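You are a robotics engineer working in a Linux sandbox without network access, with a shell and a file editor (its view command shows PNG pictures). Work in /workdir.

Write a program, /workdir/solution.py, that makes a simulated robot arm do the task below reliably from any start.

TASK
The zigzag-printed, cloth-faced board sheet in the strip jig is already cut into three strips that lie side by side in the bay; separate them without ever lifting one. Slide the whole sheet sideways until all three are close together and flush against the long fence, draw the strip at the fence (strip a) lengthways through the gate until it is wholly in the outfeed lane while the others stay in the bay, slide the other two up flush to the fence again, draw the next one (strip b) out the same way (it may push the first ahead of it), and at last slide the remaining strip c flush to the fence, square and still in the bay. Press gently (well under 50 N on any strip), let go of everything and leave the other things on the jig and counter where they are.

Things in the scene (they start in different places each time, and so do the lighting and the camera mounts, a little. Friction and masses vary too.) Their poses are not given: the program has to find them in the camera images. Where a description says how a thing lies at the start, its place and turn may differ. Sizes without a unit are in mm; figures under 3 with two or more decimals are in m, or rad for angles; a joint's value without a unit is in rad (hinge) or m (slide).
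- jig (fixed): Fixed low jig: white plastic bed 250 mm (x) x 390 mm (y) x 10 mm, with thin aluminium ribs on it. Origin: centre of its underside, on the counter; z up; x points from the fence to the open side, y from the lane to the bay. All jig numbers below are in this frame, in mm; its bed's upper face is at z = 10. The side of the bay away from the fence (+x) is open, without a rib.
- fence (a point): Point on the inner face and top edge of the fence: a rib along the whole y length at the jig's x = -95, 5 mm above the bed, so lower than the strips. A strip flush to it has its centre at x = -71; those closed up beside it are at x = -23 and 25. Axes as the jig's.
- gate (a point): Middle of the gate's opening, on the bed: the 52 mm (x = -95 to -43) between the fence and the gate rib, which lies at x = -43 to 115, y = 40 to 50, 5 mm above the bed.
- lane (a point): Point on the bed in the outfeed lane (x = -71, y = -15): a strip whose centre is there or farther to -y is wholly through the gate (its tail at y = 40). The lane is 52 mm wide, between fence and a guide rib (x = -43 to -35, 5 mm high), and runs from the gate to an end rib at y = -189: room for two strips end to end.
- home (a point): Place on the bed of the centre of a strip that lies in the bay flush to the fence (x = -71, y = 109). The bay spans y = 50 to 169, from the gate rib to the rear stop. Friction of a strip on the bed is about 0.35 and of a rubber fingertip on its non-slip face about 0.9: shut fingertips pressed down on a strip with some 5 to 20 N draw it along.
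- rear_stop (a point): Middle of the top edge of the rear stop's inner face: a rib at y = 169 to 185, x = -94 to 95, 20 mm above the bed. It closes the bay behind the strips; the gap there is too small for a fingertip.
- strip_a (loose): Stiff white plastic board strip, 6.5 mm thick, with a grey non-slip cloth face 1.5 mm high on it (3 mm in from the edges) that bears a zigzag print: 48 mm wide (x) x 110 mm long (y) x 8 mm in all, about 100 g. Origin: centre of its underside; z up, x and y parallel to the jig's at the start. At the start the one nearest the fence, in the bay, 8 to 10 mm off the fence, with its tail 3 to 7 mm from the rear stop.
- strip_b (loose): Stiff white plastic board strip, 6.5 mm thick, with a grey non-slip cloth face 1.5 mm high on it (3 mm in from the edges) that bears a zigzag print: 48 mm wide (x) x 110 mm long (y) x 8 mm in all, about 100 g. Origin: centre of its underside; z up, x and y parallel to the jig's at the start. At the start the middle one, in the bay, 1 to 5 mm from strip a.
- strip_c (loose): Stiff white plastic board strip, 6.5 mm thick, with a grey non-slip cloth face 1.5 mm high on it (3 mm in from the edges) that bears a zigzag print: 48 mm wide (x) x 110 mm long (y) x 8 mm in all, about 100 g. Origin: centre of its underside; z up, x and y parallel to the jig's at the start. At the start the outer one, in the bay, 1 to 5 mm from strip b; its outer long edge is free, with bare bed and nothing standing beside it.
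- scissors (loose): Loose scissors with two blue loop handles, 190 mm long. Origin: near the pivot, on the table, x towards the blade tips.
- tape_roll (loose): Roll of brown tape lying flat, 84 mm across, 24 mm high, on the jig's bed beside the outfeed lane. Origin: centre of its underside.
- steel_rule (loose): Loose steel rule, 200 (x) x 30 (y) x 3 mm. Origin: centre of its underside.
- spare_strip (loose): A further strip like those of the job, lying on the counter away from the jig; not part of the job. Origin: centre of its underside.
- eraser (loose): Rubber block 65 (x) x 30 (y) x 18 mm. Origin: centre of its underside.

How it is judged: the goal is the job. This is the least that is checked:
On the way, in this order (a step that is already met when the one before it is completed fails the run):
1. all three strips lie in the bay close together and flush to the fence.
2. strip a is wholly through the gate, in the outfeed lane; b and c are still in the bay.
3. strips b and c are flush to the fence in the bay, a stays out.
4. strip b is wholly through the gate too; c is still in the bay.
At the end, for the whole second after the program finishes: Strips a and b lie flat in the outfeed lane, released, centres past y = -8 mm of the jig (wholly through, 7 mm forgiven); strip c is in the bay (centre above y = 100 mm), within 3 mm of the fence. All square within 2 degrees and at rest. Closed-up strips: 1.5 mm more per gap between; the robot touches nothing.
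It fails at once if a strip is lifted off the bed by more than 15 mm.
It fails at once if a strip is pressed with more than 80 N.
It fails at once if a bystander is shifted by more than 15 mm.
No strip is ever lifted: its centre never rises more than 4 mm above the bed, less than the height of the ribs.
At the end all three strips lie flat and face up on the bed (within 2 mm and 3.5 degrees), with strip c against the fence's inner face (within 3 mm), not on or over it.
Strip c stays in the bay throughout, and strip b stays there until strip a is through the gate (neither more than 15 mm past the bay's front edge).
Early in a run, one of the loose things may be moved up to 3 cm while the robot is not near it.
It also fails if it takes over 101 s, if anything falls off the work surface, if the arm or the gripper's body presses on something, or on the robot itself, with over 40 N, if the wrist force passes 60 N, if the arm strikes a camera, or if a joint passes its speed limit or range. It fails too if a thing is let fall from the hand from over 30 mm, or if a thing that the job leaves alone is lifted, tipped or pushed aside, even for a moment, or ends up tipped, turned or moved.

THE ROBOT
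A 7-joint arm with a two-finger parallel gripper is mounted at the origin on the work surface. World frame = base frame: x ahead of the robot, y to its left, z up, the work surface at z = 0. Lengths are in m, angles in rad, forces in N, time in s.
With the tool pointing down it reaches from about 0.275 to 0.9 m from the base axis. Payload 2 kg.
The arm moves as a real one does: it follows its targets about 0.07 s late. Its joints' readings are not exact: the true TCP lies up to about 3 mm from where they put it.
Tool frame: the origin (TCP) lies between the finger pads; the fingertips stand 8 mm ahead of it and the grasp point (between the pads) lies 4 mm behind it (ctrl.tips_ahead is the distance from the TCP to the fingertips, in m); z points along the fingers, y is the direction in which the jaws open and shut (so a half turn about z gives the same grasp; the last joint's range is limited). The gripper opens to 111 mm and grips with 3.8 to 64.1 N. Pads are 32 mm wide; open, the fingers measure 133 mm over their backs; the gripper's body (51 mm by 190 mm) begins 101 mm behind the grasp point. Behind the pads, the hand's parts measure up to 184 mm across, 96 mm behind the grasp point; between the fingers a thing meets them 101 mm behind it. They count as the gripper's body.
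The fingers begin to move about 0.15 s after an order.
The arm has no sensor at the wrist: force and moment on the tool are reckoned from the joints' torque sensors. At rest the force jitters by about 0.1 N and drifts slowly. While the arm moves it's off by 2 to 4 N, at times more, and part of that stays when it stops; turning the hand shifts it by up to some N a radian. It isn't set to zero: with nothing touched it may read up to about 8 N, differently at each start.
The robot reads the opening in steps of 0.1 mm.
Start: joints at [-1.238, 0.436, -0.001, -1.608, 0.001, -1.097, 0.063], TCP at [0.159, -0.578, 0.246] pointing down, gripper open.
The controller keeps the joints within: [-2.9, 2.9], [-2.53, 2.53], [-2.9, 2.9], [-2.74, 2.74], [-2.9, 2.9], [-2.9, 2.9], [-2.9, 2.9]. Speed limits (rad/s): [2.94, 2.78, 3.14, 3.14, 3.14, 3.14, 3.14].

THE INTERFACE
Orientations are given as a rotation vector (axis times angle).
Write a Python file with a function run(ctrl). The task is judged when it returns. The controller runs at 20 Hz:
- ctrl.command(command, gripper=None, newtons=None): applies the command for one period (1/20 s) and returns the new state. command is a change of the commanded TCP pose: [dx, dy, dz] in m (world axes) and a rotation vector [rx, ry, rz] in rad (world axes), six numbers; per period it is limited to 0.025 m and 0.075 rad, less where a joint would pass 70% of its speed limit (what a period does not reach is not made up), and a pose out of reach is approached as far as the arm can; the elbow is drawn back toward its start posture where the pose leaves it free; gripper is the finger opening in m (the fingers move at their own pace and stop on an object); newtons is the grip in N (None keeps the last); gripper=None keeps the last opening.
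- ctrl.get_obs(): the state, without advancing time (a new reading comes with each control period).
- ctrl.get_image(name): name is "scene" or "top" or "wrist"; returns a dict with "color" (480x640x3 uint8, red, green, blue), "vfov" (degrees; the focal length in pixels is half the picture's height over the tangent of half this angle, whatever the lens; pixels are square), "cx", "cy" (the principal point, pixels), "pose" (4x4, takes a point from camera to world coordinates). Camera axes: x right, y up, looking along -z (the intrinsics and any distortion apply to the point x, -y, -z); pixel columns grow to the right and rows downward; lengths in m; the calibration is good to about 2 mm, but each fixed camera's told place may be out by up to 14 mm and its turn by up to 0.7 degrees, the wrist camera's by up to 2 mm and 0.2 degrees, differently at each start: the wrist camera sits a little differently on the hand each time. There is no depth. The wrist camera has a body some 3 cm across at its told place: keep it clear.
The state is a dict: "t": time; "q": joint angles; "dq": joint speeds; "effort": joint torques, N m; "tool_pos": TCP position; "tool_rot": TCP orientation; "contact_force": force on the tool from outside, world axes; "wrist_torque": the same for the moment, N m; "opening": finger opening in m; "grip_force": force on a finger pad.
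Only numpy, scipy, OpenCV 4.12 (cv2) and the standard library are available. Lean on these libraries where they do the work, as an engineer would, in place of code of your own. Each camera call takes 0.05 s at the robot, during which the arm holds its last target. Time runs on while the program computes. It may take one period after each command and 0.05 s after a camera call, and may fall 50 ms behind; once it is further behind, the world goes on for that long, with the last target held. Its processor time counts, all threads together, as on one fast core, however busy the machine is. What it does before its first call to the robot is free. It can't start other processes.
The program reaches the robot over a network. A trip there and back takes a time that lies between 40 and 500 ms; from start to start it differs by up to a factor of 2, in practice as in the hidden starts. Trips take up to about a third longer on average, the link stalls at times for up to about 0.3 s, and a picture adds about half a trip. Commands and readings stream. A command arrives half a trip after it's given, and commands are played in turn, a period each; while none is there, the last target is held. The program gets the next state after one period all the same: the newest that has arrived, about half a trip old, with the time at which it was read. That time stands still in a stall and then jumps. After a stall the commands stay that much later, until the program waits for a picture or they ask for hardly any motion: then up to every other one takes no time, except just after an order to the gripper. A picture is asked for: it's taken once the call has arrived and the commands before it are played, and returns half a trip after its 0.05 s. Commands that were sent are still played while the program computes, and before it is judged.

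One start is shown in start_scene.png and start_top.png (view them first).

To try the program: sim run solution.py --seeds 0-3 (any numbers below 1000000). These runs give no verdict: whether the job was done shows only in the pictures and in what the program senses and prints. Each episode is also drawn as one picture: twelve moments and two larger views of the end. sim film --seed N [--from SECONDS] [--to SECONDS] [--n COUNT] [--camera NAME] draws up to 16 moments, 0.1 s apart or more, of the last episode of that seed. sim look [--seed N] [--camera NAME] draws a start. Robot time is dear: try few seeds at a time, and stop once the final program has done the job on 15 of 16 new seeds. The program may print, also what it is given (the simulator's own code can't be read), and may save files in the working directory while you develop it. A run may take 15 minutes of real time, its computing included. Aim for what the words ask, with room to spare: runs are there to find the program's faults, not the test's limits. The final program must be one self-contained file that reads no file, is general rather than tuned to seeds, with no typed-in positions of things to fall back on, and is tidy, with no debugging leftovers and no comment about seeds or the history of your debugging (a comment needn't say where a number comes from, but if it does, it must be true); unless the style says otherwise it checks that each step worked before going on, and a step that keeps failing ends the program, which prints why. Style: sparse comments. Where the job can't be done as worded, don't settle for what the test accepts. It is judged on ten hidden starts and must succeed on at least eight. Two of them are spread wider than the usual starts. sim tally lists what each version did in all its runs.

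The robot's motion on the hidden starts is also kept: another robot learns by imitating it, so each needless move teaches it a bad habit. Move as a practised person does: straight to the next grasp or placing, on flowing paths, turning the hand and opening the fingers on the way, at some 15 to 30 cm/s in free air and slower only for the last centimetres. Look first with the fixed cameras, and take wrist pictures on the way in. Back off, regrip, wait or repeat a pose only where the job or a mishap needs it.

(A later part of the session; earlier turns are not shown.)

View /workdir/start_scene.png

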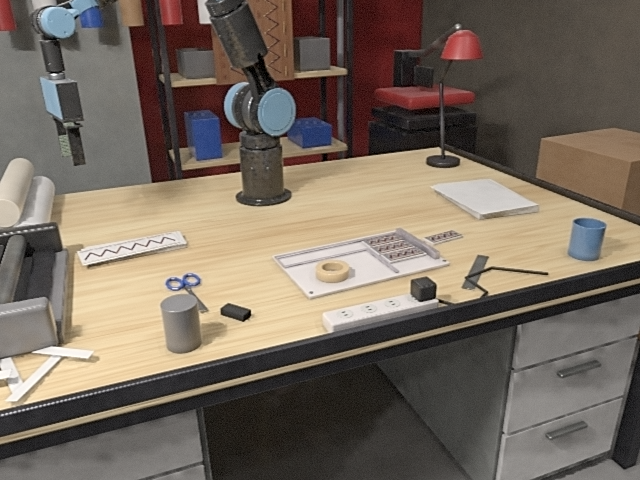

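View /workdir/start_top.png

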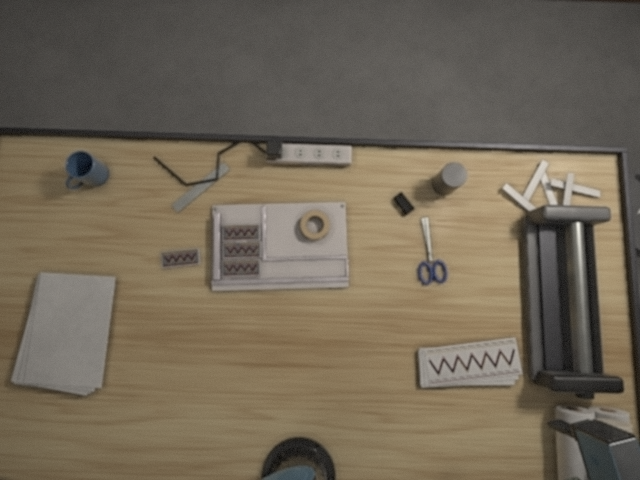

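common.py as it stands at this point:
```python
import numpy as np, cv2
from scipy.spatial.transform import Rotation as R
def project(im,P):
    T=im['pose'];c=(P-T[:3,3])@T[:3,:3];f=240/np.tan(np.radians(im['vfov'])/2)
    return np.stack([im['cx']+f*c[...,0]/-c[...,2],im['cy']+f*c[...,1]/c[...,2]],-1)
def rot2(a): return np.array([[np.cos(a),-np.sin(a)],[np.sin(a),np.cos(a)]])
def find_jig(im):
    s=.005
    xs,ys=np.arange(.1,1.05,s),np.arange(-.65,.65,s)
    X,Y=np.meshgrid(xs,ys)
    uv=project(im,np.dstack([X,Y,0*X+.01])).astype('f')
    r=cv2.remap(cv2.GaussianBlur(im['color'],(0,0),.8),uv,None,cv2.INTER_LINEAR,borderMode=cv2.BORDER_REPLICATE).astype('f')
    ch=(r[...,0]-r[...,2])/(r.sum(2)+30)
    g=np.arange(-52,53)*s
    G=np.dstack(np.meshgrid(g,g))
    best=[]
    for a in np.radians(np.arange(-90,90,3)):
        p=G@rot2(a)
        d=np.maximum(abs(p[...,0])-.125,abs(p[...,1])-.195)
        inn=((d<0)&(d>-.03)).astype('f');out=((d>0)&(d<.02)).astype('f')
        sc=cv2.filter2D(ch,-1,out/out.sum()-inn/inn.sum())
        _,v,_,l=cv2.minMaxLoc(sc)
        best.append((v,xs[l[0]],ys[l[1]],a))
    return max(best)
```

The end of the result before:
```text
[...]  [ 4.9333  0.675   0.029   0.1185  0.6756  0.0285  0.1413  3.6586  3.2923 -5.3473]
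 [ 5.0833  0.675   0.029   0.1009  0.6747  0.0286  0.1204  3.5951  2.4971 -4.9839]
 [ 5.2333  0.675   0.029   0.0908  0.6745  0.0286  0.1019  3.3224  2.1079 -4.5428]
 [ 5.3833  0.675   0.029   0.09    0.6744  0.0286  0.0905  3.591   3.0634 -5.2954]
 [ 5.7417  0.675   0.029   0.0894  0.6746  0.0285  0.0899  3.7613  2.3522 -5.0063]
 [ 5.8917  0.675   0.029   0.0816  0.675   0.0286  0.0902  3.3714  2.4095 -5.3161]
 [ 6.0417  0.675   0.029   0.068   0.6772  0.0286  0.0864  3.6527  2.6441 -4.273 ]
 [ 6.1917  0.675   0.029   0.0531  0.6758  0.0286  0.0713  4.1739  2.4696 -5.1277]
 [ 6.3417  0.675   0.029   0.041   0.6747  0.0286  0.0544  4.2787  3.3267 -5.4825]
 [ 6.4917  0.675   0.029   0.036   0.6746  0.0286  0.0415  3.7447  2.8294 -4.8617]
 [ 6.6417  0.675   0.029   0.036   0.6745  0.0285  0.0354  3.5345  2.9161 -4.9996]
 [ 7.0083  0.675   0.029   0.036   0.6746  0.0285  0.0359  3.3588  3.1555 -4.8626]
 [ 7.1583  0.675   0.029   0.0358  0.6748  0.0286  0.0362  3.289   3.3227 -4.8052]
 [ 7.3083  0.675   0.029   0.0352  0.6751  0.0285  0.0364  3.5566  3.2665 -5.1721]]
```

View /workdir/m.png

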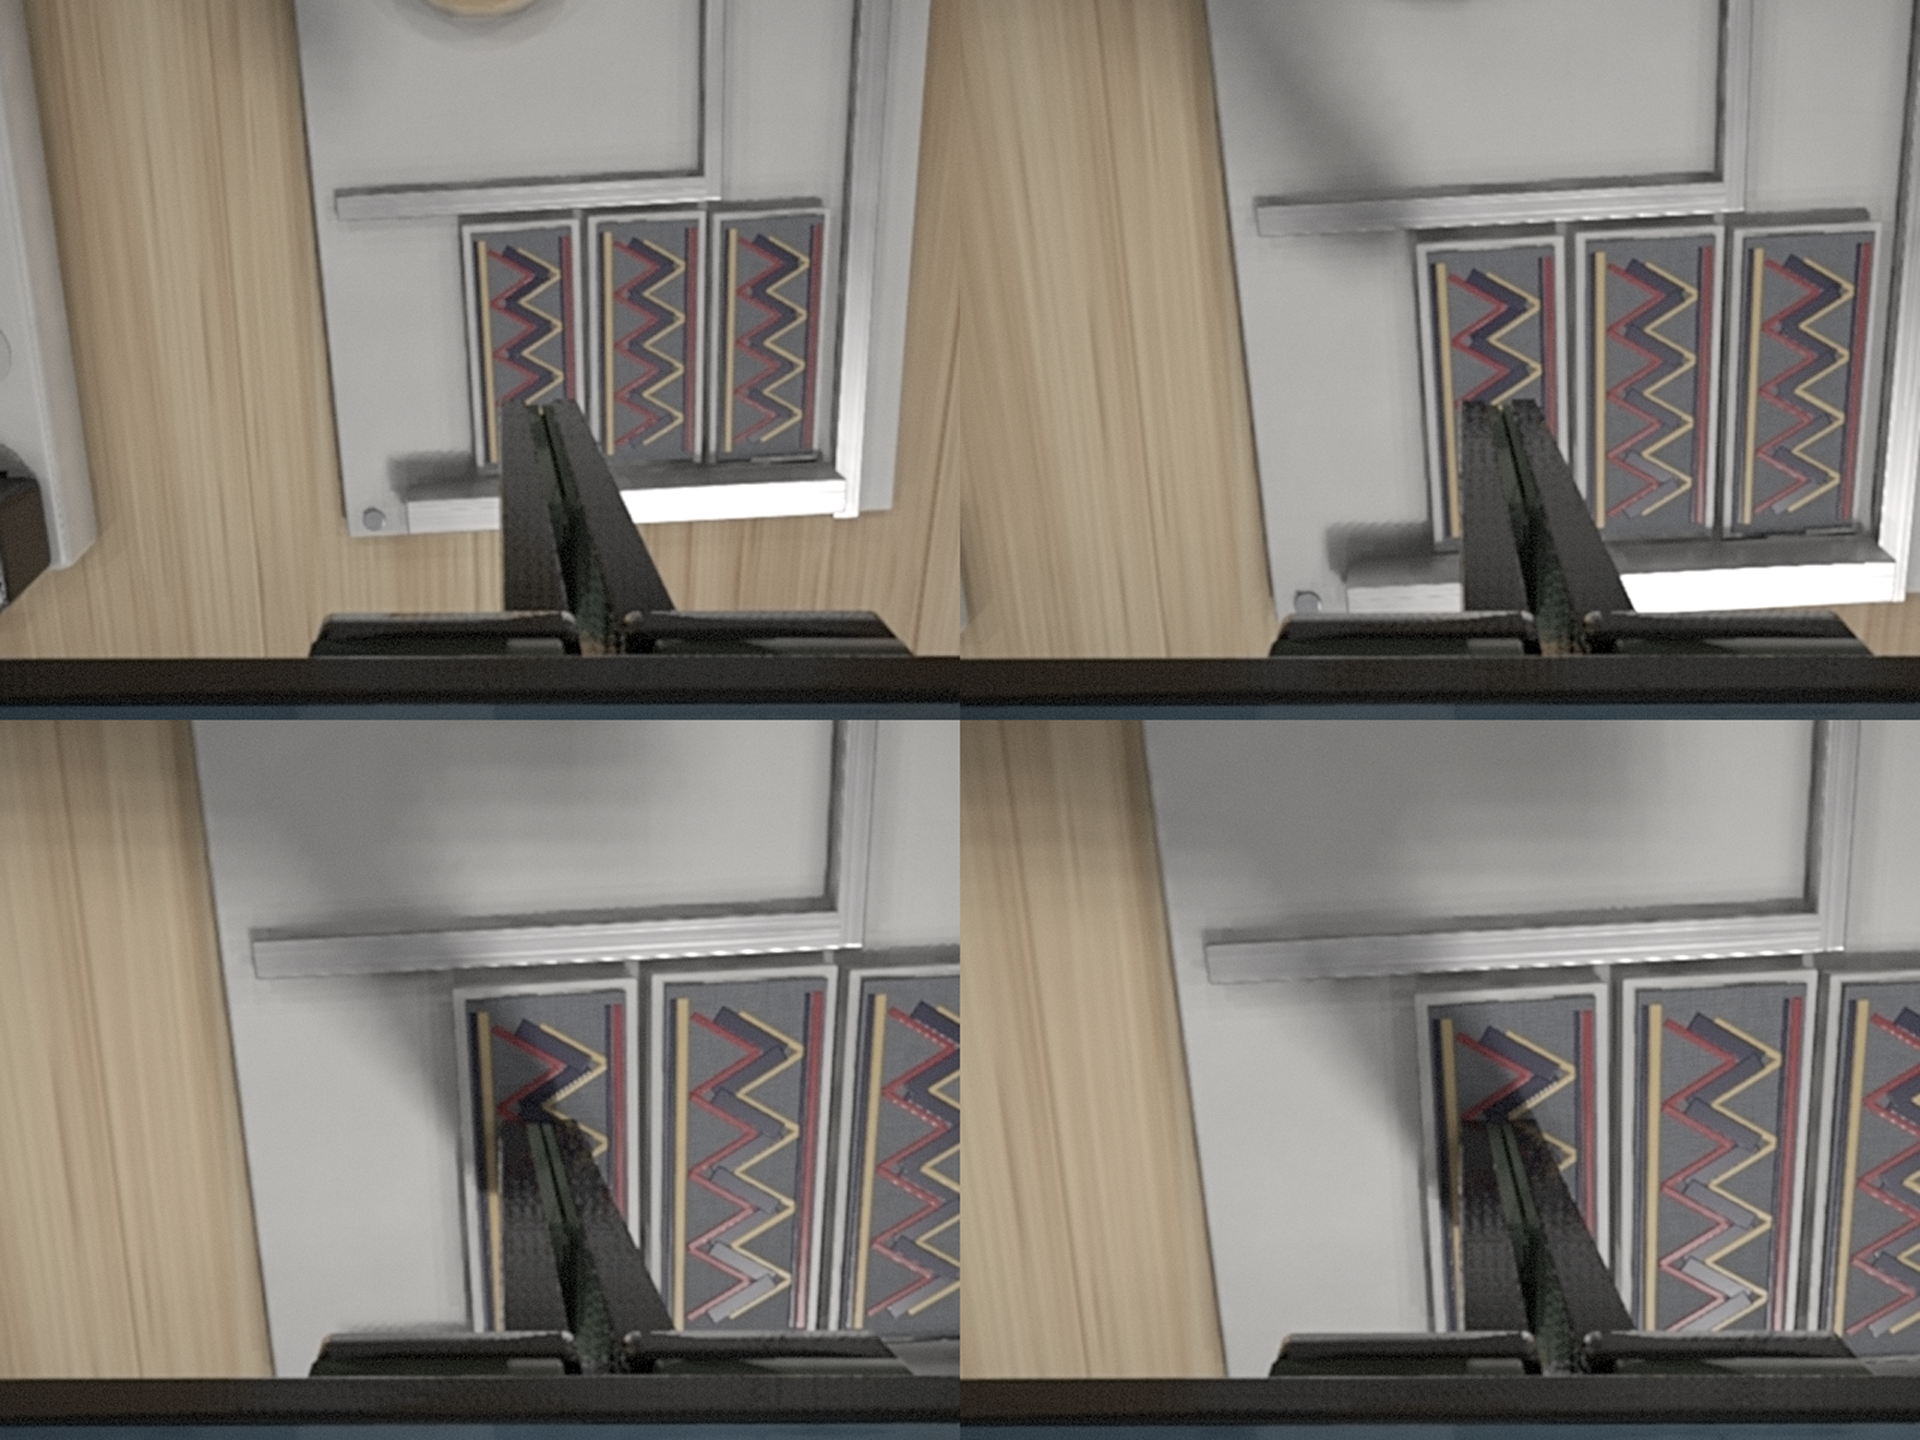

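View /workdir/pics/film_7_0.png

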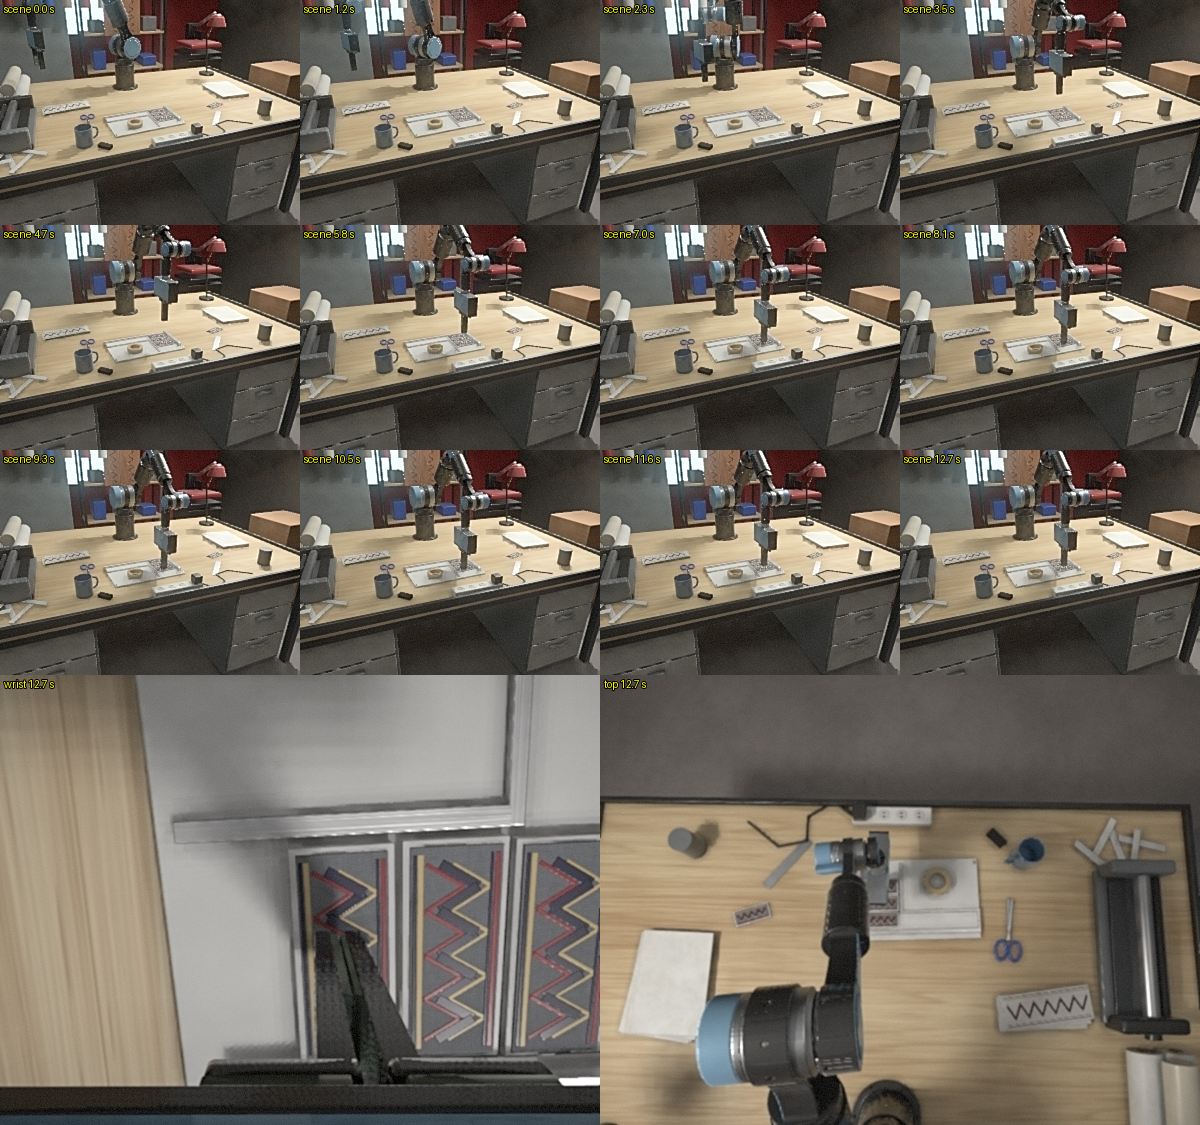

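```bash
cd /workdir; cat > t3.py <<'E'
from common import *
import pickle,glob
from scipy.optimize import least_squares
from scipy.ndimage import map_coordinates,gaussian_filter1d
np.set_printoptions(precision=4,suppress=True,linewidth=200)
D=pickle.load(open(glob.glob('d/q*')[0],'rb'))
def back(im,uv,z,k):
    f=240/np.tan(np.radians(im['vfov'])/2)
    K=np.array([[f,0,im['cx']],[0,f,im['cy']],[0,0,1]])
    n=cv2.undistortPoints(uv[:,None].astype('d'),K,np.array([k,0,0,0]))[:,0]
    d=np.c_[n[:,0],-n[:,1],-np.ones(len(n))]@im['pose'][:3,:3].T;o=im['pose'][:3,3]
    return (o+d*((z-o[2])/d[:,2])[:,None])[:,:2]
def edges(im,j,rng):
    c=cv2.GaussianBlur(im['color'].astype('f'),(0,0),.8);ch=(c[...,0]-c[...,2])/(c.sum(2)+30)
    out=[]
    for ax,sg in((0,1),(0,-1),(1,1)):
        h=(.125,.195);t=np.arange(-h[1-ax]+.01,h[1-ax]-.01,.003);s=np.arange(-rng,rng,.00025)
        P=np.zeros((len(t),len(s),2));P[...,ax]=sg*(h[ax]+s);P[...,1-ax]=t[:,None]
        W=P@rot2(j[2]).T+j[:2];uv=project(im,np.dstack([W,0*W[...,0]+.01]))
        ok=((uv[...,0]>2)&(uv[...,0]<637)&(uv[...,1]>2)&(uv[...,1]<400)).all(1)
        pr=map_coordinates(ch,[uv[...,1],uv[...,0]],order=1)
        g=gaussian_filter1d(pr,3,axis=1,order=1);i=g.argmax(1)
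        for r in np.where(ok)[0]:
            u=uv[r,i[r]]
            if u[1]>255 and 320<u[0]<460: continue
            out.append([*u,ax,sg])
    return np.array(out)
def res(im,E,j,k,z=.01):
    p=(back(im,E[:,:2],z,k)-j[:2])@rot2(j[2]);ax=E[:,2].astype(int)
    return (p[np.arange(len(p)),ax]*E[:,3]-np.array([.125,.195])[ax])*1e3
j=np.array(D['jig']);ims=[w[0] for w in D['w']]
E=edges(ims[1],j,.02)
j=least_squares(lambda j:res(ims[1],E,j,0),j,loss='cauchy').x;print(j)
Es=[edges(im,j,.005) for im in ims]
import matplotlib
for i in range(3):
  for fk in (0,1):
    s=least_squares(lambda p:res(ims[i],Es[i],p[:3],p[3]*fk,p[4]),np.r_[j,0,.01],loss='cauchy',f_scale=.3)
    print(i,s.x,np.median(abs(s.fun)))
s=least_squares(lambda p:np.concatenate([res(im,E,p[:3],p[3],p[4]) for im,E in zip(ims,Es)]),np.r_[j,0,.01],loss='cauchy',f_scale=.3);print(s.x,np.median(abs(s.fun)))
for im,E in zip(ims,Es):print(res(im,E,s.x[:3],s.x[3],s.x[4]).round(1))
E
sed -i '/import matplotlib/d' t3.py; python3 t3.py
```

```text
[ 0.6349 -0.0743  0.0525]
0 [ 0.6351 -0.074   0.0541  0.      0.0094] 0.10659617995384396
0 [ 0.6349 -0.0744  0.0539 -0.0095  0.0102] 0.09997572902567531
1 [ 0.6351 -0.074   0.0542  0.      0.0094] 0.11346455742167194
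1 [ 0.6349 -0.0744  0.0539 -0.0096  0.0102] 0.1040169252242984
2 [ 0.5789 -0.3226  0.0526 -0.      0.278 ] 2.7755575615628914e-14
2 [0.5563 0.1066 0.0524 0.0092 0.278 ] 2.7755575615628914e-14
[ 0.635  -0.0735  0.0541  0.0113  0.008 ] 0.19054730490440652
[ 0.1  0.1  0.1  0.1  0.1  0.1  0.1  0.1  0.1  0.2  0.2  0.2  0.2  0.2  0.2  0.2  0.2  0.2  0.2  0.2  0.2  0.3  0.3  0.3  0.3  0.3  0.3  0.3  0.3  0.3  0.3  0.3  0.3  0.3  0.3  0.4  0.4  0.4  0.4
  0.4  0.1  0.1  0.1  0.1  0.2  0.2  0.2  0.2  0.2  0.2  0.2  0.4  0.4  0.2  0.4  0.5  0.5  0.5  0.5  0.5  0.5  0.2  0.2  0.2  0.5  0.2  0.2  0.2  0.2  0.5  0.3  0.3  0.3 -0.5 -0.4 -0.4 -0.4 -0.4
 -0.4 -0.4 -0.4 -0.4 -0.4 -0.4 -0.4 -0.3 -0.1 -0.1 -0.1 -0.1 -0.1 -0.1 -0.1 -0.1 -0.1 -0.1 -0.1 -0.  -0.  -0.  -0.  -0.  -0.  -0.  -0.  -0.  -0.  -0.  -0.  -0.   0.2  0.2  0.2  0.2  0.2  0.2  0.2
  0.2  0.2  0.2  0.2  0.2  0.2  0.2  0.1  0.1  0.1  0.4  0.4  0.4  0.4  0.4  0.3  0.3  0.3  0.3  0.3  0.3  0.3  0.5  0.5  0.5 -0.7 -0.7  2.3  2.6  2.6  2.3  0.1 -0.2 -0.2  0.1  0.1  0.1 -0.2  0.1
  0.1  0.1  0.1  0.1  0.1  0.1  0.1  0.1  0.1  0.1  0.1  0.1  0.1  0.1  0.  -0.2 -0.3 -0.3 -0.3 -0.3 -0.3 -0.3 -0.  -0.  -0.  -0.1 -0.1 -0.1 -0.1 -0.1 -0.1]
[ 0.1  0.3  0.1  0.1  0.1  0.1  0.1  0.1  0.1  0.2  0.2  0.2  0.2  0.2  0.2  0.2  0.2  0.2  0.2  0.2  0.2  0.3  0.3  0.3  0.3  0.3  0.3  0.3  0.3  0.3  0.3  0.3  0.3  0.3  0.3  0.4  0.4  0.4  0.1
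  0.4  0.1  0.1  0.1  0.1  0.1  0.2  0.2  0.2  0.4  0.4  0.4  0.4  0.4  0.4  0.4  0.5  0.5  0.5  0.5  0.2  0.2  0.2  0.5  0.2  0.2  0.5  0.2  0.2  0.2  0.2  0.2  0.3  0.3 -0.4 -0.4 -0.4 -0.4 -0.4
 -0.4 -0.4 -0.4 -0.4 -0.4 -0.4 -0.4 -0.1 -0.1 -0.1 -0.1 -0.1 -0.1 -0.1 -0.1 -0.1 -0.1 -0.1 -0.1 -0.1 -0.  -0.  -0.  -0.  -0.  -0.  -0.  -0.  -0.  -0.  -0.  -0.   0.2  0.2  0.2  0.2  0.2  0.2  0.2
  0.2  0.2  0.2  0.2  0.4  0.2  0.1  0.4  0.4  0.1  0.4  0.4  0.4  0.4  0.3  0.3  0.3  0.3  0.3  0.3  0.3  0.5  0.5  0.5  0.5 -0.7 -0.7  2.3  2.6  2.6  2.3  0.1 -0.2 -0.2  0.1  0.1  0.1  0.1  0.1
  0.1  0.1  0.1  0.1  0.3  0.3  0.1  0.1  0.1  0.1  0.1  0.1  0.1  0.3  0.  -0.2 -0.3 -0.3 -0.3 -0.  -0.  -0.  -0.  -0.  -0.  -0.1 -0.1 -0.1 -0.1 -0.1 -0.1]
[-0.1 -0.1 -0.3 -0.3 -0.3 -0.3 -0.3 -0.3 -0.2 -0.2 -0.2 -0.2 -0.2 -0.2 -0.2 -0.2 -0.2 -0.2 -0.1 -0.1 -0.1 -0.1 -0.1 -0.1 -0.1 -0.1 -0.1 -0.1 -0.1 -0.1 -0.1 -0.1 -0.1 -0.  -0.  -0.  -0.  -0.  -0.
 -0.  -0.  -0.  -0.   0.   0.   0.   0.   0.   0.   0.   0.   0.   0.   0.   0.   0.   0.   0.   0.   0.   0.3  0.3  0.   0.   0.1  0.1  0.1  0.1  0.1]
[-0.5 -0.5 -0.5 -0.4 -0.4 -0.4 -0.4 -0.4 -0.4 -0.4 -0.4 -0.3 -0.6 -0.3 -0.3 -0.3 -0.3 -0.5 -0.3 -0.3 -0.3 -0.3 -0.2 -0.2 -0.2 -0.2 -0.2 -0.2 -0.2 -0.2 -0.2 -0.2 -0.2 -0.2 -0.2 -0.2 -0.2 -0.2 -0.2
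 -0.2 -0.2 -0.2 -0.2 -0.2 -0.2 -0.1 -0.1 -0.1 -0.1 -0.1 -0.1 -0.1 -0.1 -0.1 -0.1]
[-0.4 -0.4 -0.4 -0.4 -0.4 -0.4 -0.4 -0.6 -0.3 -0.3 -0.6 -0.6 -0.6 -0.5 -0.5 -0.5 -0.5 -0.3 -0.5 -0.2 -0.5 -0.5 -0.5 -0.2 -0.2 -0.2 -0.2 -0.2 -0.2 -0.2 -0.4 -0.2 -0.2 -0.2 -0.4 -0.4 -0.4 -0.4 -0.4
 -0.4 -0.4 -0.1 -0.1 -0.1 -0.1 -0.1 -0.1 -0.1 -0.1 -0.1 -0.1 -0.1]
```

```bash
cd /workdir; cat > t4.py <<'E'
from common import *
import pickle,glob
D=pickle.load(open(glob.glob('d/q*')[0],'rb'))
j=np.array([.6350,-.0742,.054])
im=D['w'][2][0]
s=.000125
X,Y=np.meshgrid(np.arange(-.11,.08,s),np.arange(.035,.18,s))
W=np.dstack([X,Y])@rot2(j[2]).T+j[:2]
r=cv2.remap(im['color'],project(im,np.dstack([W,0*X+.018])).astype('f'),None,cv2.INTER_CUBIC)
o=r[...,::-1].copy()
for x in range(-110,80,10):
    cv2.line(o,((x+110)*8,0),((x+110)*8,20),(0,0,255));cv2.putText(o,str(x),((x+110)*8,35),0,.4,(0,0,255))
for y in range(40,180,10):
    cv2.line(o,(0,(y-35)*8),(20,(y-35)*8),(0,0,255));cv2.putText(o,str(y),(22,(y-35)*8),0,.4,(0,0,255))
cv2.imwrite('m.png',o)
c=r.astype('f');n=c.sum(2)+30
cv2.imwrite('m2.png',cv2.resize(np.hstack([(c[...,0]-c[...,1])/n*800+60,(c[...,1]-c[...,2])/n*800+60]).clip(0,255).astype('u1'),None,fx=.6,fy=.6))
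E
python3 t4.py
```

View /workdir/m.png

View /workdir/m2.png

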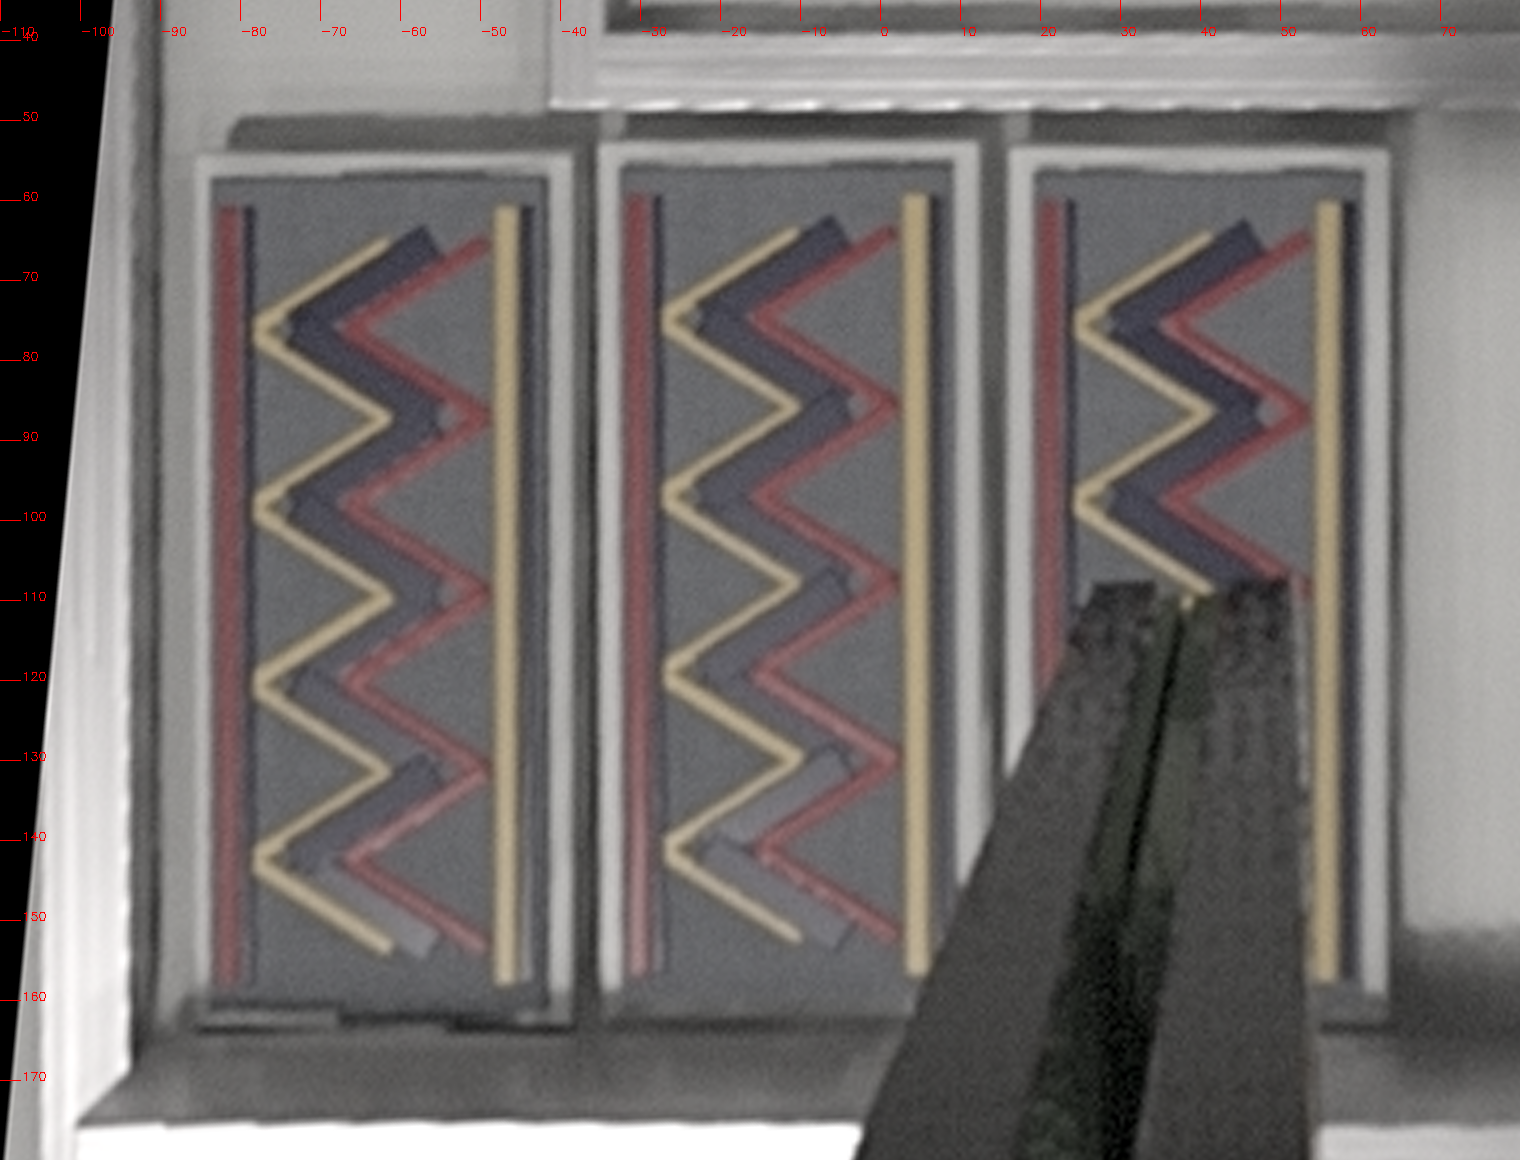

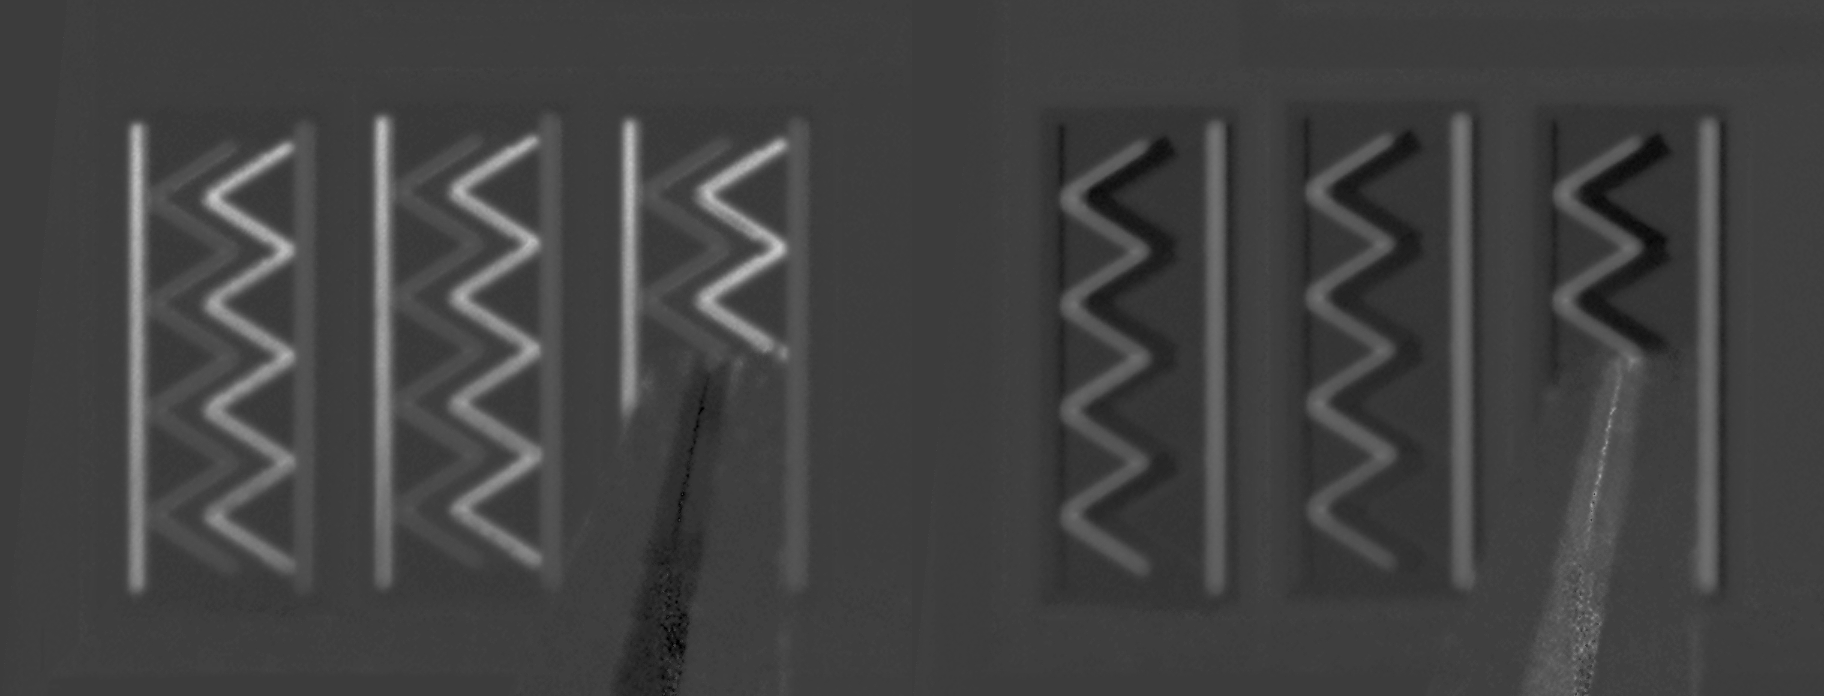

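```bash
cd /workdir; cat > solution.py <<'E'
"""Separate the three strips in the jig by pressing on them with shut fingertips and sliding them."""
from dataclasses import dataclass

import cv2
import numpy as np
from scipy.ndimage import gaussian_filter1d, map_coordinates
from scipy.optimize import least_squares
from scipy.spatial.transform import Rotation

DT = 0.05
MM = 0.001
UP = np.array([0.0, 0.0, 1.0])

# Jig and strips, in the jig's frame.
BED_HALF = np.array([125, 195]) * MM
BED_Z = 10 * MM
FACE_Z = 18 * MM
STRIP_WIDTH = 48 * MM
HOME = np.array([-71, 109]) * MM
BAY_Y = 100 * MM
THROUGH_Y = -15 * MM
DRAW_TO_Y = -19.5 * MM

FLUSH_TOLERANCE = 1.3 * MM
SQUARE_TOLERANCE = np.radians(1.3)
TRIES = 3

PRESS_FORCE = 10.0
ARM_STIFFNESS = 9.0 / MM
SNUG = 3.5 * MM
FENCE_LEAN = 1.0 * MM
LOOK_HEIGHT = 0.15
AIR_SPEED = 0.28
SLIDE_SPEED = 0.09
TOUCH_SPEED = 0.008

# Where the shut fingers and the hand hide the wrist picture, in pixels.
HAND_OUTLINE = np.array([[324, 258], [396, 258], [460, 400], [640, 400], [640, 480],
                         [0, 480], [0, 400], [324, 400]], np.int32)


class Failure(Exception):
    pass


def rot2(angle):
    c, s = np.cos(angle), np.sin(angle)
    return np.array([[c, -s], [s, c]])


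@dataclass
class Jig:
    xy: np.ndarray
    yaw: float
    z: float = 0.0

    def to_world(self, xy, z):
        flat = np.asarray(xy) @ rot2(self.yaw).T + self.xy
        return np.concatenate([flat, np.full_like(flat[..., :1], z + self.z)], axis=-1)


@dataclass
class Strip:
    xy: np.ndarray
    yaw: float

    def __str__(self):
        return f"({self.xy[0] / MM:.1f}, {self.xy[1] / MM:.1f} mm, {np.degrees(self.yaw):.1f} deg)"


# ---------------------------------------------------------------- vision

def project(image, points):
    pose = image["pose"]
    cam = (points - pose[:3, 3]) @ pose[:3, :3]
    scale = image["color"].shape[0] / 2 / np.tan(np.radians(image["vfov"]) / 2) / -cam[..., 2]
    return np.stack([image["cx"] + scale * cam[..., 0], image["cy"] - scale * cam[..., 1]], axis=-1)


def warmth(image):
    """Red against blue: high on wood and on the print, low on the jig, in light or shade."""
    rgb = cv2.GaussianBlur(image["color"].astype(np.float32), (0, 0), 0.8)
    return (rgb[..., 0] - rgb[..., 2]) / (rgb.sum(axis=2) + 30)


def unhidden(image):
    mask = np.ones(image["color"].shape[:2], np.uint8)
    return cv2.fillPoly(mask, [HAND_OUTLINE], 0)


def grid(xs, ys):
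    return np.dstack(np.meshgrid(xs, ys))


def find_jig(image):
    """Rough jig pose from the top camera: a colourless rectangle of the bed's size on wood."""
    cell = 5 * MM
    table = grid(np.arange(0.1, 1.05, cell), np.arange(-0.65, 0.65, cell))
    pixels = project(image, np.insert(table, 2, BED_Z, axis=2)).astype(np.float32)
    plan = cv2.remap(warmth(image), pixels, None, cv2.INTER_LINEAR, borderMode=cv2.BORDER_REPLICATE)
    span = np.arange(-52, 53) * cell
    window = grid(span, span)
    found = []
    for yaw in np.radians(np.arange(-75, 76, 3)):
        outside = (np.abs(window @ rot2(yaw)) - BED_HALF).max(axis=2)
        rim = (outside < 0) & (outside > -30 * MM)
        surround = (outside > 0) & (outside < 20 * MM)
        contrast = cv2.filter2D(plan, -1, surround / surround.sum() - rim / rim.sum())
        _, score, _, (col, row) = cv2.minMaxLoc(contrast)
        found.append((score, Jig(table[row, col], yaw)))
    score, jig = max(found, key=lambda f: f[0])
    if score < 0.03:
        raise Failure("the top camera does not show the jig")
    return jig


def bed_edges(image, jig, reach):
    """Pixels on the bed's outline near where `jig` puts it, with each edge's outward normal."""
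    along_sides = np.arange(-185, 186, 3) * MM
    beside_rear_stop = np.r_[-121:-110, 103:122] * MM
    across = np.arange(-reach, reach, 0.25 * MM)
    warm, clear = warmth(image), unhidden(image)
    pixels, normals = [], []
    for normal, along in (((1, 0), along_sides), ((-1, 0), along_sides), ((0, 1), beside_rear_stop)):
        normal = np.array(normal)
        feet = normal * BED_HALF + along[:, None] * np.abs(normal[::-1])
        uv = project(image, jig.to_world(feet[:, None] + across[:, None] * normal, BED_Z))
        where = [uv[..., 1], uv[..., 0]]
        slope = gaussian_filter1d(map_coordinates(warm, where, order=1, mode="nearest"), 3, axis=1, order=1)
        slope *= map_coordinates(clear, where, order=0)
        rows = np.flatnonzero(slope.max(axis=1) > 0.002)
        if len(rows) < 6:
            raise Failure("the wrist camera does not show the bed's outline")
        pixels.append(uv[rows, slope[rows].argmax(axis=1)])
        normals.append(np.tile(normal, (len(rows), 1)))
    return np.vstack(pixels), np.vstack(normals)


def refine_jig(image, jig):
    """Fit place, turn and apparent height of the jig to its outline in a wrist picture."""
    pose = image["pose"]
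    focal = image["color"].shape[0] / 2 / np.tan(np.radians(image["vfov"]) / 2)

    def misfit(p, rays, normals):
        hits = pose[:2, 3] + rays[:, :2] * ((BED_Z + p[3] - pose[2, 3]) / rays[:, 2:])
        local = (hits - p[:2]) @ rot2(p[2])
        return np.r_[((local * normals).sum(axis=1) - np.abs(normals) @ BED_HALF), 0.3 * p[3]] / MM

    for reach in (35 * MM, 8 * MM, 3 * MM):
        uv, normals = bed_edges(image, jig, reach)
        rays = np.c_[uv[:, 0] - image["cx"], image["cy"] - uv[:, 1], np.full(len(uv), -focal)] @ pose[:3, :3].T
        fit = least_squares(misfit, np.r_[jig.xy, jig.yaw, jig.z], args=(rays, normals),
                            loss="soft_l1", f_scale=0.3, x_scale=MM)
        jig = Jig(fit.x[:2], fit.x[2], fit.x[3])
    if np.median(np.abs(fit.fun)) > 0.6 or abs(jig.z) > 8 * MM:
        raise Failure("the outline in the wrist picture does not fit the jig")
    return jig


def print_template(yaw):
    """Warmth of a strip's print, seen from above at 1 mm a pixel."""
    size, fine = np.array([47, 117]), 8
    zigzag_y = np.linspace(-44.1, 44.1, 9)
    lines = [(np.c_[np.resize([6.8, -9.8], 9), zigzag_y], 4.0, -0.3),
             (np.c_[np.resize([1.5, -15.1], 9), zigzag_y], 1.7, 0.8),
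             (np.c_[np.resize([13.0, -4.0], 9), zigzag_y], 2.0, 1.0),
             (np.array([[-18.75, -47.8], [-18.75, 47.8]]), 3.0, 1.0),
             (np.array([[15.9, -47.8], [15.9, 47.8]]), 3.0, 0.8)]
    canvas = np.zeros(size[::-1] * fine, np.float32)
    for points, width, value in lines:
        points = (points @ rot2(yaw).T + size / 2) * fine - 0.5
        cv2.polylines(canvas, [np.round(points * 16).astype(np.int32)], False, value, round(width * fine), shift=4)
    template = cv2.GaussianBlur(cv2.resize(canvas, size.tolist(), interpolation=cv2.INTER_AREA), (0, 0), 0.6)
    return template - template.mean()


TEMPLATES = {yaw: print_template(yaw) for yaw in np.radians(np.arange(-7.5, 8, 2.5))}
BED_PLAN = grid(np.arange(-105, 122), np.arange(-200, 185)) * MM


def find_strips(image, jig):
    """The strips that a wrist picture shows on the bed, in the order in which they leave."""
    pixels = project(image, jig.to_world(BED_PLAN, FACE_Z)).astype(np.float32)
    clear = cv2.remap(unhidden(image), pixels, None, cv2.INTER_NEAREST)
    seen = clear.astype(np.float32)
    plan = cv2.remap(warmth(image), pixels, None, cv2.INTER_LINEAR, borderMode=cv2.BORDER_REPLICATE)

    def correlate(a, b):
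        return cv2.matchTemplate(a, b, cv2.TM_CCORR)

    # Normalised correlation over the unhidden part of each window.
    box = np.ones_like(TEMPLATES[0.0])
    area = np.maximum(correlate(seen, box), 1)
    total = correlate(plan * seen, box)
    spread = correlate(plan ** 2 * seen, box) - total ** 2 / area
    scores = []
    for template in TEMPLATES.values():
        part = correlate(seen, template)
        energy = correlate(seen, template ** 2) - part ** 2 / area
        match = correlate(plan * seen, template) - part * total / area
        scores.append(match / np.sqrt(np.maximum(energy * spread, 1e-3)) * (area > 0.3 * box.size))
    scores = np.array(scores)

    middle = (np.array(box.shape[::-1]) - 1) / 2
    strips = []
    while scores.max() > 0.55:
        turn, row, col = np.unravel_index(scores.argmax(), scores.shape)
        scores[:, max(row - 100, 0):row + 101, max(col - 42, 0):col + 43] = 0
        turned = rot2(list(TEMPLATES)[turn])
        warp = np.c_[turned, middle + (col, row) - turned @ middle].astype(np.float32)
        try:
            _, warp = cv2.findTransformECC(TEMPLATES[0.0], plan, warp, cv2.MOTION_EUCLIDEAN,
                                           (cv2.TERM_CRITERIA_COUNT | cv2.TERM_CRITERIA_EPS, 25, 1e-4), clear, 1)
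        except cv2.error:
            continue
        strips.append(Strip(BED_PLAN[0, 0] + warp @ np.r_[middle, 1] * MM, np.arctan2(warp[1, 0], warp[0, 0])))
    return sorted(strips, key=lambda s: s.xy.sum())


# ---------------------------------------------------------------- motion

def bezier(p0, p1, p2, p3):
    u = np.linspace(0, 1, 300)[:, None]
    return (1 - u) ** 3 * p0 + 3 * u * (1 - u) ** 2 * p1 + 3 * u ** 2 * (1 - u) * p2 + u ** 3 * p3


def timed(path, speed, accel, end_speed=0.0):
    """A point of `path` for each control period: from rest, up to `speed`, down to `end_speed`."""
    path = np.asarray(path)
    along = np.r_[0, np.cumsum(np.linalg.norm(np.diff(path, axis=0), axis=1))]
    s = along[-1] * (1 - np.cos(np.linspace(0, np.pi, 400))) / 2
    mid = (s[1:] + s[:-1]) / 2
    v = np.minimum(speed, np.sqrt(np.minimum(2 * accel * mid, end_speed ** 2 + 2 * accel * (s[-1] - mid))))
    t = np.r_[0, np.cumsum(np.diff(s) / v)]
    at = np.interp(np.linspace(0, t[-1], int(np.ceil(t[-1] / DT)) + 1)[1:], t, s)
    return np.stack([np.interp(at, along, axis) for axis in path.T], axis=1)


class Arm:
    def __init__(self, ctrl):
        self.ctrl = ctrl
        self.obs = ctrl.get_obs()
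        self.target = np.array(self.obs["tool_pos"])
        self.rotation = Rotation.from_rotvec(self.obs["tool_rot"])
        self.face_z = None
        self.pressing = False
        self.free_force = 0.0
        self.depth = PRESS_FORCE / ARM_STIFFNESS

    def step(self, target, turn=(0, 0, 0)):
        self.obs = self.ctrl.command(np.r_[target - self.target, turn], gripper=0.0)
        self.target = np.array(target)

    def press_force(self):
        return self.obs["contact_force"][2] - self.free_force

    def lift_off(self):
        """Start of a path through the air: straight up first if the fingertips are on a strip."""
        path = [self.target]
        if self.pressing:
            path.append(self.target + 4 * MM * UP)
        self.pressing = False
        return path

    def fly(self, goal, yaw=None):
        """Go to `goal`; with `yaw`, turn the hand on the way to point down with its x axis that way."""
        points = timed(self.lift_off() + [goal], AIR_SPEED, 0.5)
        turn = np.zeros(3)
        if yaw is not None:
            rotation = Rotation.from_euler("xz", [np.pi, yaw])
            turn, self.rotation = (rotation * self.rotation.inv()).as_rotvec(), rotation
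        steps = np.linalg.norm(np.diff(np.vstack([self.target, points]), axis=0), axis=1)
        for point, share in zip(points, steps / steps.sum()):
            self.step(point, turn * share)

    def press(self, spot):
        """Arc over to `spot` on a strip's face and set the fingertips down on it."""
        known = self.face_z is not None
        face_z = self.face_z if known else spot[2] + self.ctrl.tips_ahead + 3 * MM
        above = np.r_[spot[:2], face_z + 1.5 * MM]
        hopping = self.pressing
        path = self.lift_off()
        rise = (8 * MM + 0.12 * np.linalg.norm((above - self.target)[:2])) * UP
        over = above + 2 * MM * UP
        arc = bezier(path[-1], path[-1] + rise * hopping, over + rise * (1 if hopping else 4), over)
        forces = []
        for point in timed(np.vstack([path, arc, above]), AIR_SPEED, 0.45, TOUCH_SPEED):
            self.step(point)
            forces.append(self.obs["contact_force"][2])
        self.free_force = np.median(forces[-8:])

        # The target never leads the last reading by much, so a late reading cannot raise the force.
        lead = self.depth if known else 1.8 * MM
        lowest = face_z - (3 if known else 9) * MM
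        for _ in range(120):
            z = self.obs["tool_pos"][2]
            if self.press_force() > 0.5 * PRESS_FORCE and z < face_z + MM:
                self.face_z, self.pressing = z, True
                return
            if z < lowest:
                break
            lead = min(lead + 0.02 * MM, 2 * MM)
            self.step(np.r_[spot[:2], max(self.target[2] - TOUCH_SPEED * DT, min(z, face_z) - lead)])
        self.fly(above + 30 * MM * UP)
        raise Failure("the fingertips did not meet the strip")

    def slide(self, shifts):
        """Move through `shifts` (world x, y, from here) while keeping the press force."""
        start = self.target[:2]
        for xy in timed(start + np.vstack([(0, 0), shifts]), SLIDE_SPEED, 0.2):
            last_reading = self.obs["t"]
            surface = max(self.obs["tool_pos"][2], self.face_z - MM)
            self.step(np.r_[xy, surface - self.depth])
            if self.obs["t"] > last_reading:
                self.depth += 0.08 * (PRESS_FORCE - self.press_force()) / ARM_STIFFNESS
                self.depth = np.clip(self.depth, 0.4 * MM, 2.2 * MM)


# ---------------------------------------------------------------- the job

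def in_bay(strips):
    return [s for s in strips if s.xy[1] > BAY_Y]


def square(strips):
    return all(abs(s.yaw) < SQUARE_TOLERANCE for s in strips)


def flush(strips, count):
    """Whether `count` strips lie in the bay, square and closed up against the fence."""
    bay = in_bay(strips)
    gaps = [s.xy[0] - HOME[0] - i * STRIP_WIDTH for i, s in enumerate(bay)]
    return len(bay) == count and square(bay) and np.abs(gaps).max() < FLUSH_TOLERANCE


class Job:
    def __init__(self, ctrl):
        self.ctrl = ctrl
        self.arm = Arm(ctrl)
        self.jig = None
        self.strips = []

    def look(self):
        return find_strips(self.ctrl.get_image("wrist"), self.jig)

    def approach(self):
        self.jig = find_jig(self.ctrl.get_image("top"))
        self.arm.fly(self.jig.to_world(HOME + (85 * MM, 0), LOOK_HEIGHT), self.jig.yaw - np.pi / 2)
        image = self.ctrl.get_image("wrist")
        self.jig = refine_jig(image, self.jig)
        self.strips = find_strips(image, self.jig)
        if len(in_bay(self.strips)) != 3:
            raise Failure("the wrist camera does not show three strips in the bay")

    def move_strip(self, strip, waypoints):
        self.arm.press(self.jig.to_world(strip.xy, FACE_Z))
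        self.arm.slide((np.array(waypoints) - strip.xy) @ rot2(self.jig.yaw).T)

    def close_up(self, count):
        c = self.strips[2]
        self.move_strip(c, [(HOME[0] + (count - 1) * STRIP_WIDTH - SNUG, c.xy[1])])
        seen = self.look()
        print("close", count, flush(seen, count), *seen)
        self.strips[-count:] = in_bay(seen)

    def draw(self, index):
        s = self.strips[index]
        x = min(s.xy[0], HOME[0]) - FENCE_LEAN
        self.move_strip(s, [(x, s.xy[1] - 3 * MM), (x, DRAW_TO_Y)])
        print("draw", index, *self.look())


def run(ctrl):
    job = Job(ctrl)
    try:
        job.approach()
        print(job.jig, *job.strips)
        job.close_up(3)
        job.draw(0)
        job.close_up(2)
        job.draw(1)
        job.close_up(1)
        job.arm.fly(job.arm.target + 0.08 * UP)
        print(*job.look())
    except Failure as failure:
        print("Stopped:", failure)
E
cat > wrap.py <<'E'

import pickle, time
_run=run
class _C:
    def __init__(s,c): s.c=c; s.tips_ahead=c.tips_ahead; s.log=[]; s.im=[]; s.p=np.array(c.get_obs()['tool_pos'])
    def get_obs(s): return s.c.get_obs()
    def get_image(s,n):
        im=s.c.get_image(n); s.im.append((n,im,len(s.log))); return im
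    def command(s,cmd,**k):
        o=s.c.command(cmd,**k); s.p=s.p+cmd[:3]
        s.log.append(np.r_[o['t'],s.p,o['tool_pos'],o['contact_force']]); return o
def run(ctrl):
    c=_C(ctrl)
    try: _run(c)
    finally:
        name=f'/workdir/d/r{int(abs(c.log[0][7])*1e4)}_{np.random.randint(1e6)}.pkl'
        print(name); pickle.dump({'log':np.array(c.log),'im':c.im},open(name,'wb'))
E
cat > t5.py <<'E'
from solution import *
import pickle,glob,time
D=pickle.load(open(glob.glob('d/q*')[0],'rb'))
t=time.time();j=find_jig(D['top']);print(j,time.time()-t)
t=time.time();j=refine_jig(D['w'][0][0],j);print(j,time.time()-t)
for w in D['w']:
    t=time.time();print(*find_strips(w[0],j),time.time()-t)
E
python3 t5.py
```

```text
Jig(xy=array([ 0.635, -0.08 ]), yaw=np.float64(0.0), z=0.0) 0.28647804260253906
Jig(xy=array([ 0.63513207, -0.07434746]), yaw=np.float64(0.05517279170560256), z=np.float64(-0.0006066060719826203)) 0.07903647422790527
(-63.0, 110.0 mm, -0.1 deg) (-11.6, 108.6 mm, -0.3 deg) (39.9, 109.3 mm, -0.1 deg) 0.06573343276977539
(-63.0, 110.0 mm, -0.1 deg) (-11.6, 108.6 mm, -0.2 deg) (39.9, 109.2 mm, 0.0 deg) 0.06384587287902832
(-63.2, 109.7 mm, -0.1 deg) (-11.8, 108.2 mm, -0.3 deg) (39.7, 108.9 mm, -0.0 deg) 0.06483864784240723
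(-63.2, 109.4 mm, -0.1 deg) (-11.9, 108.0 mm, -0.3 deg) (39.5, 108.6 mm, 0.1 deg) 0.07194828987121582
(-63.2, 109.4 mm, -0.1 deg) (-11.9, 107.9 mm, -0.3 deg) (39.4, 108.6 mm, 0.3 deg) 0.0753023624420166
```

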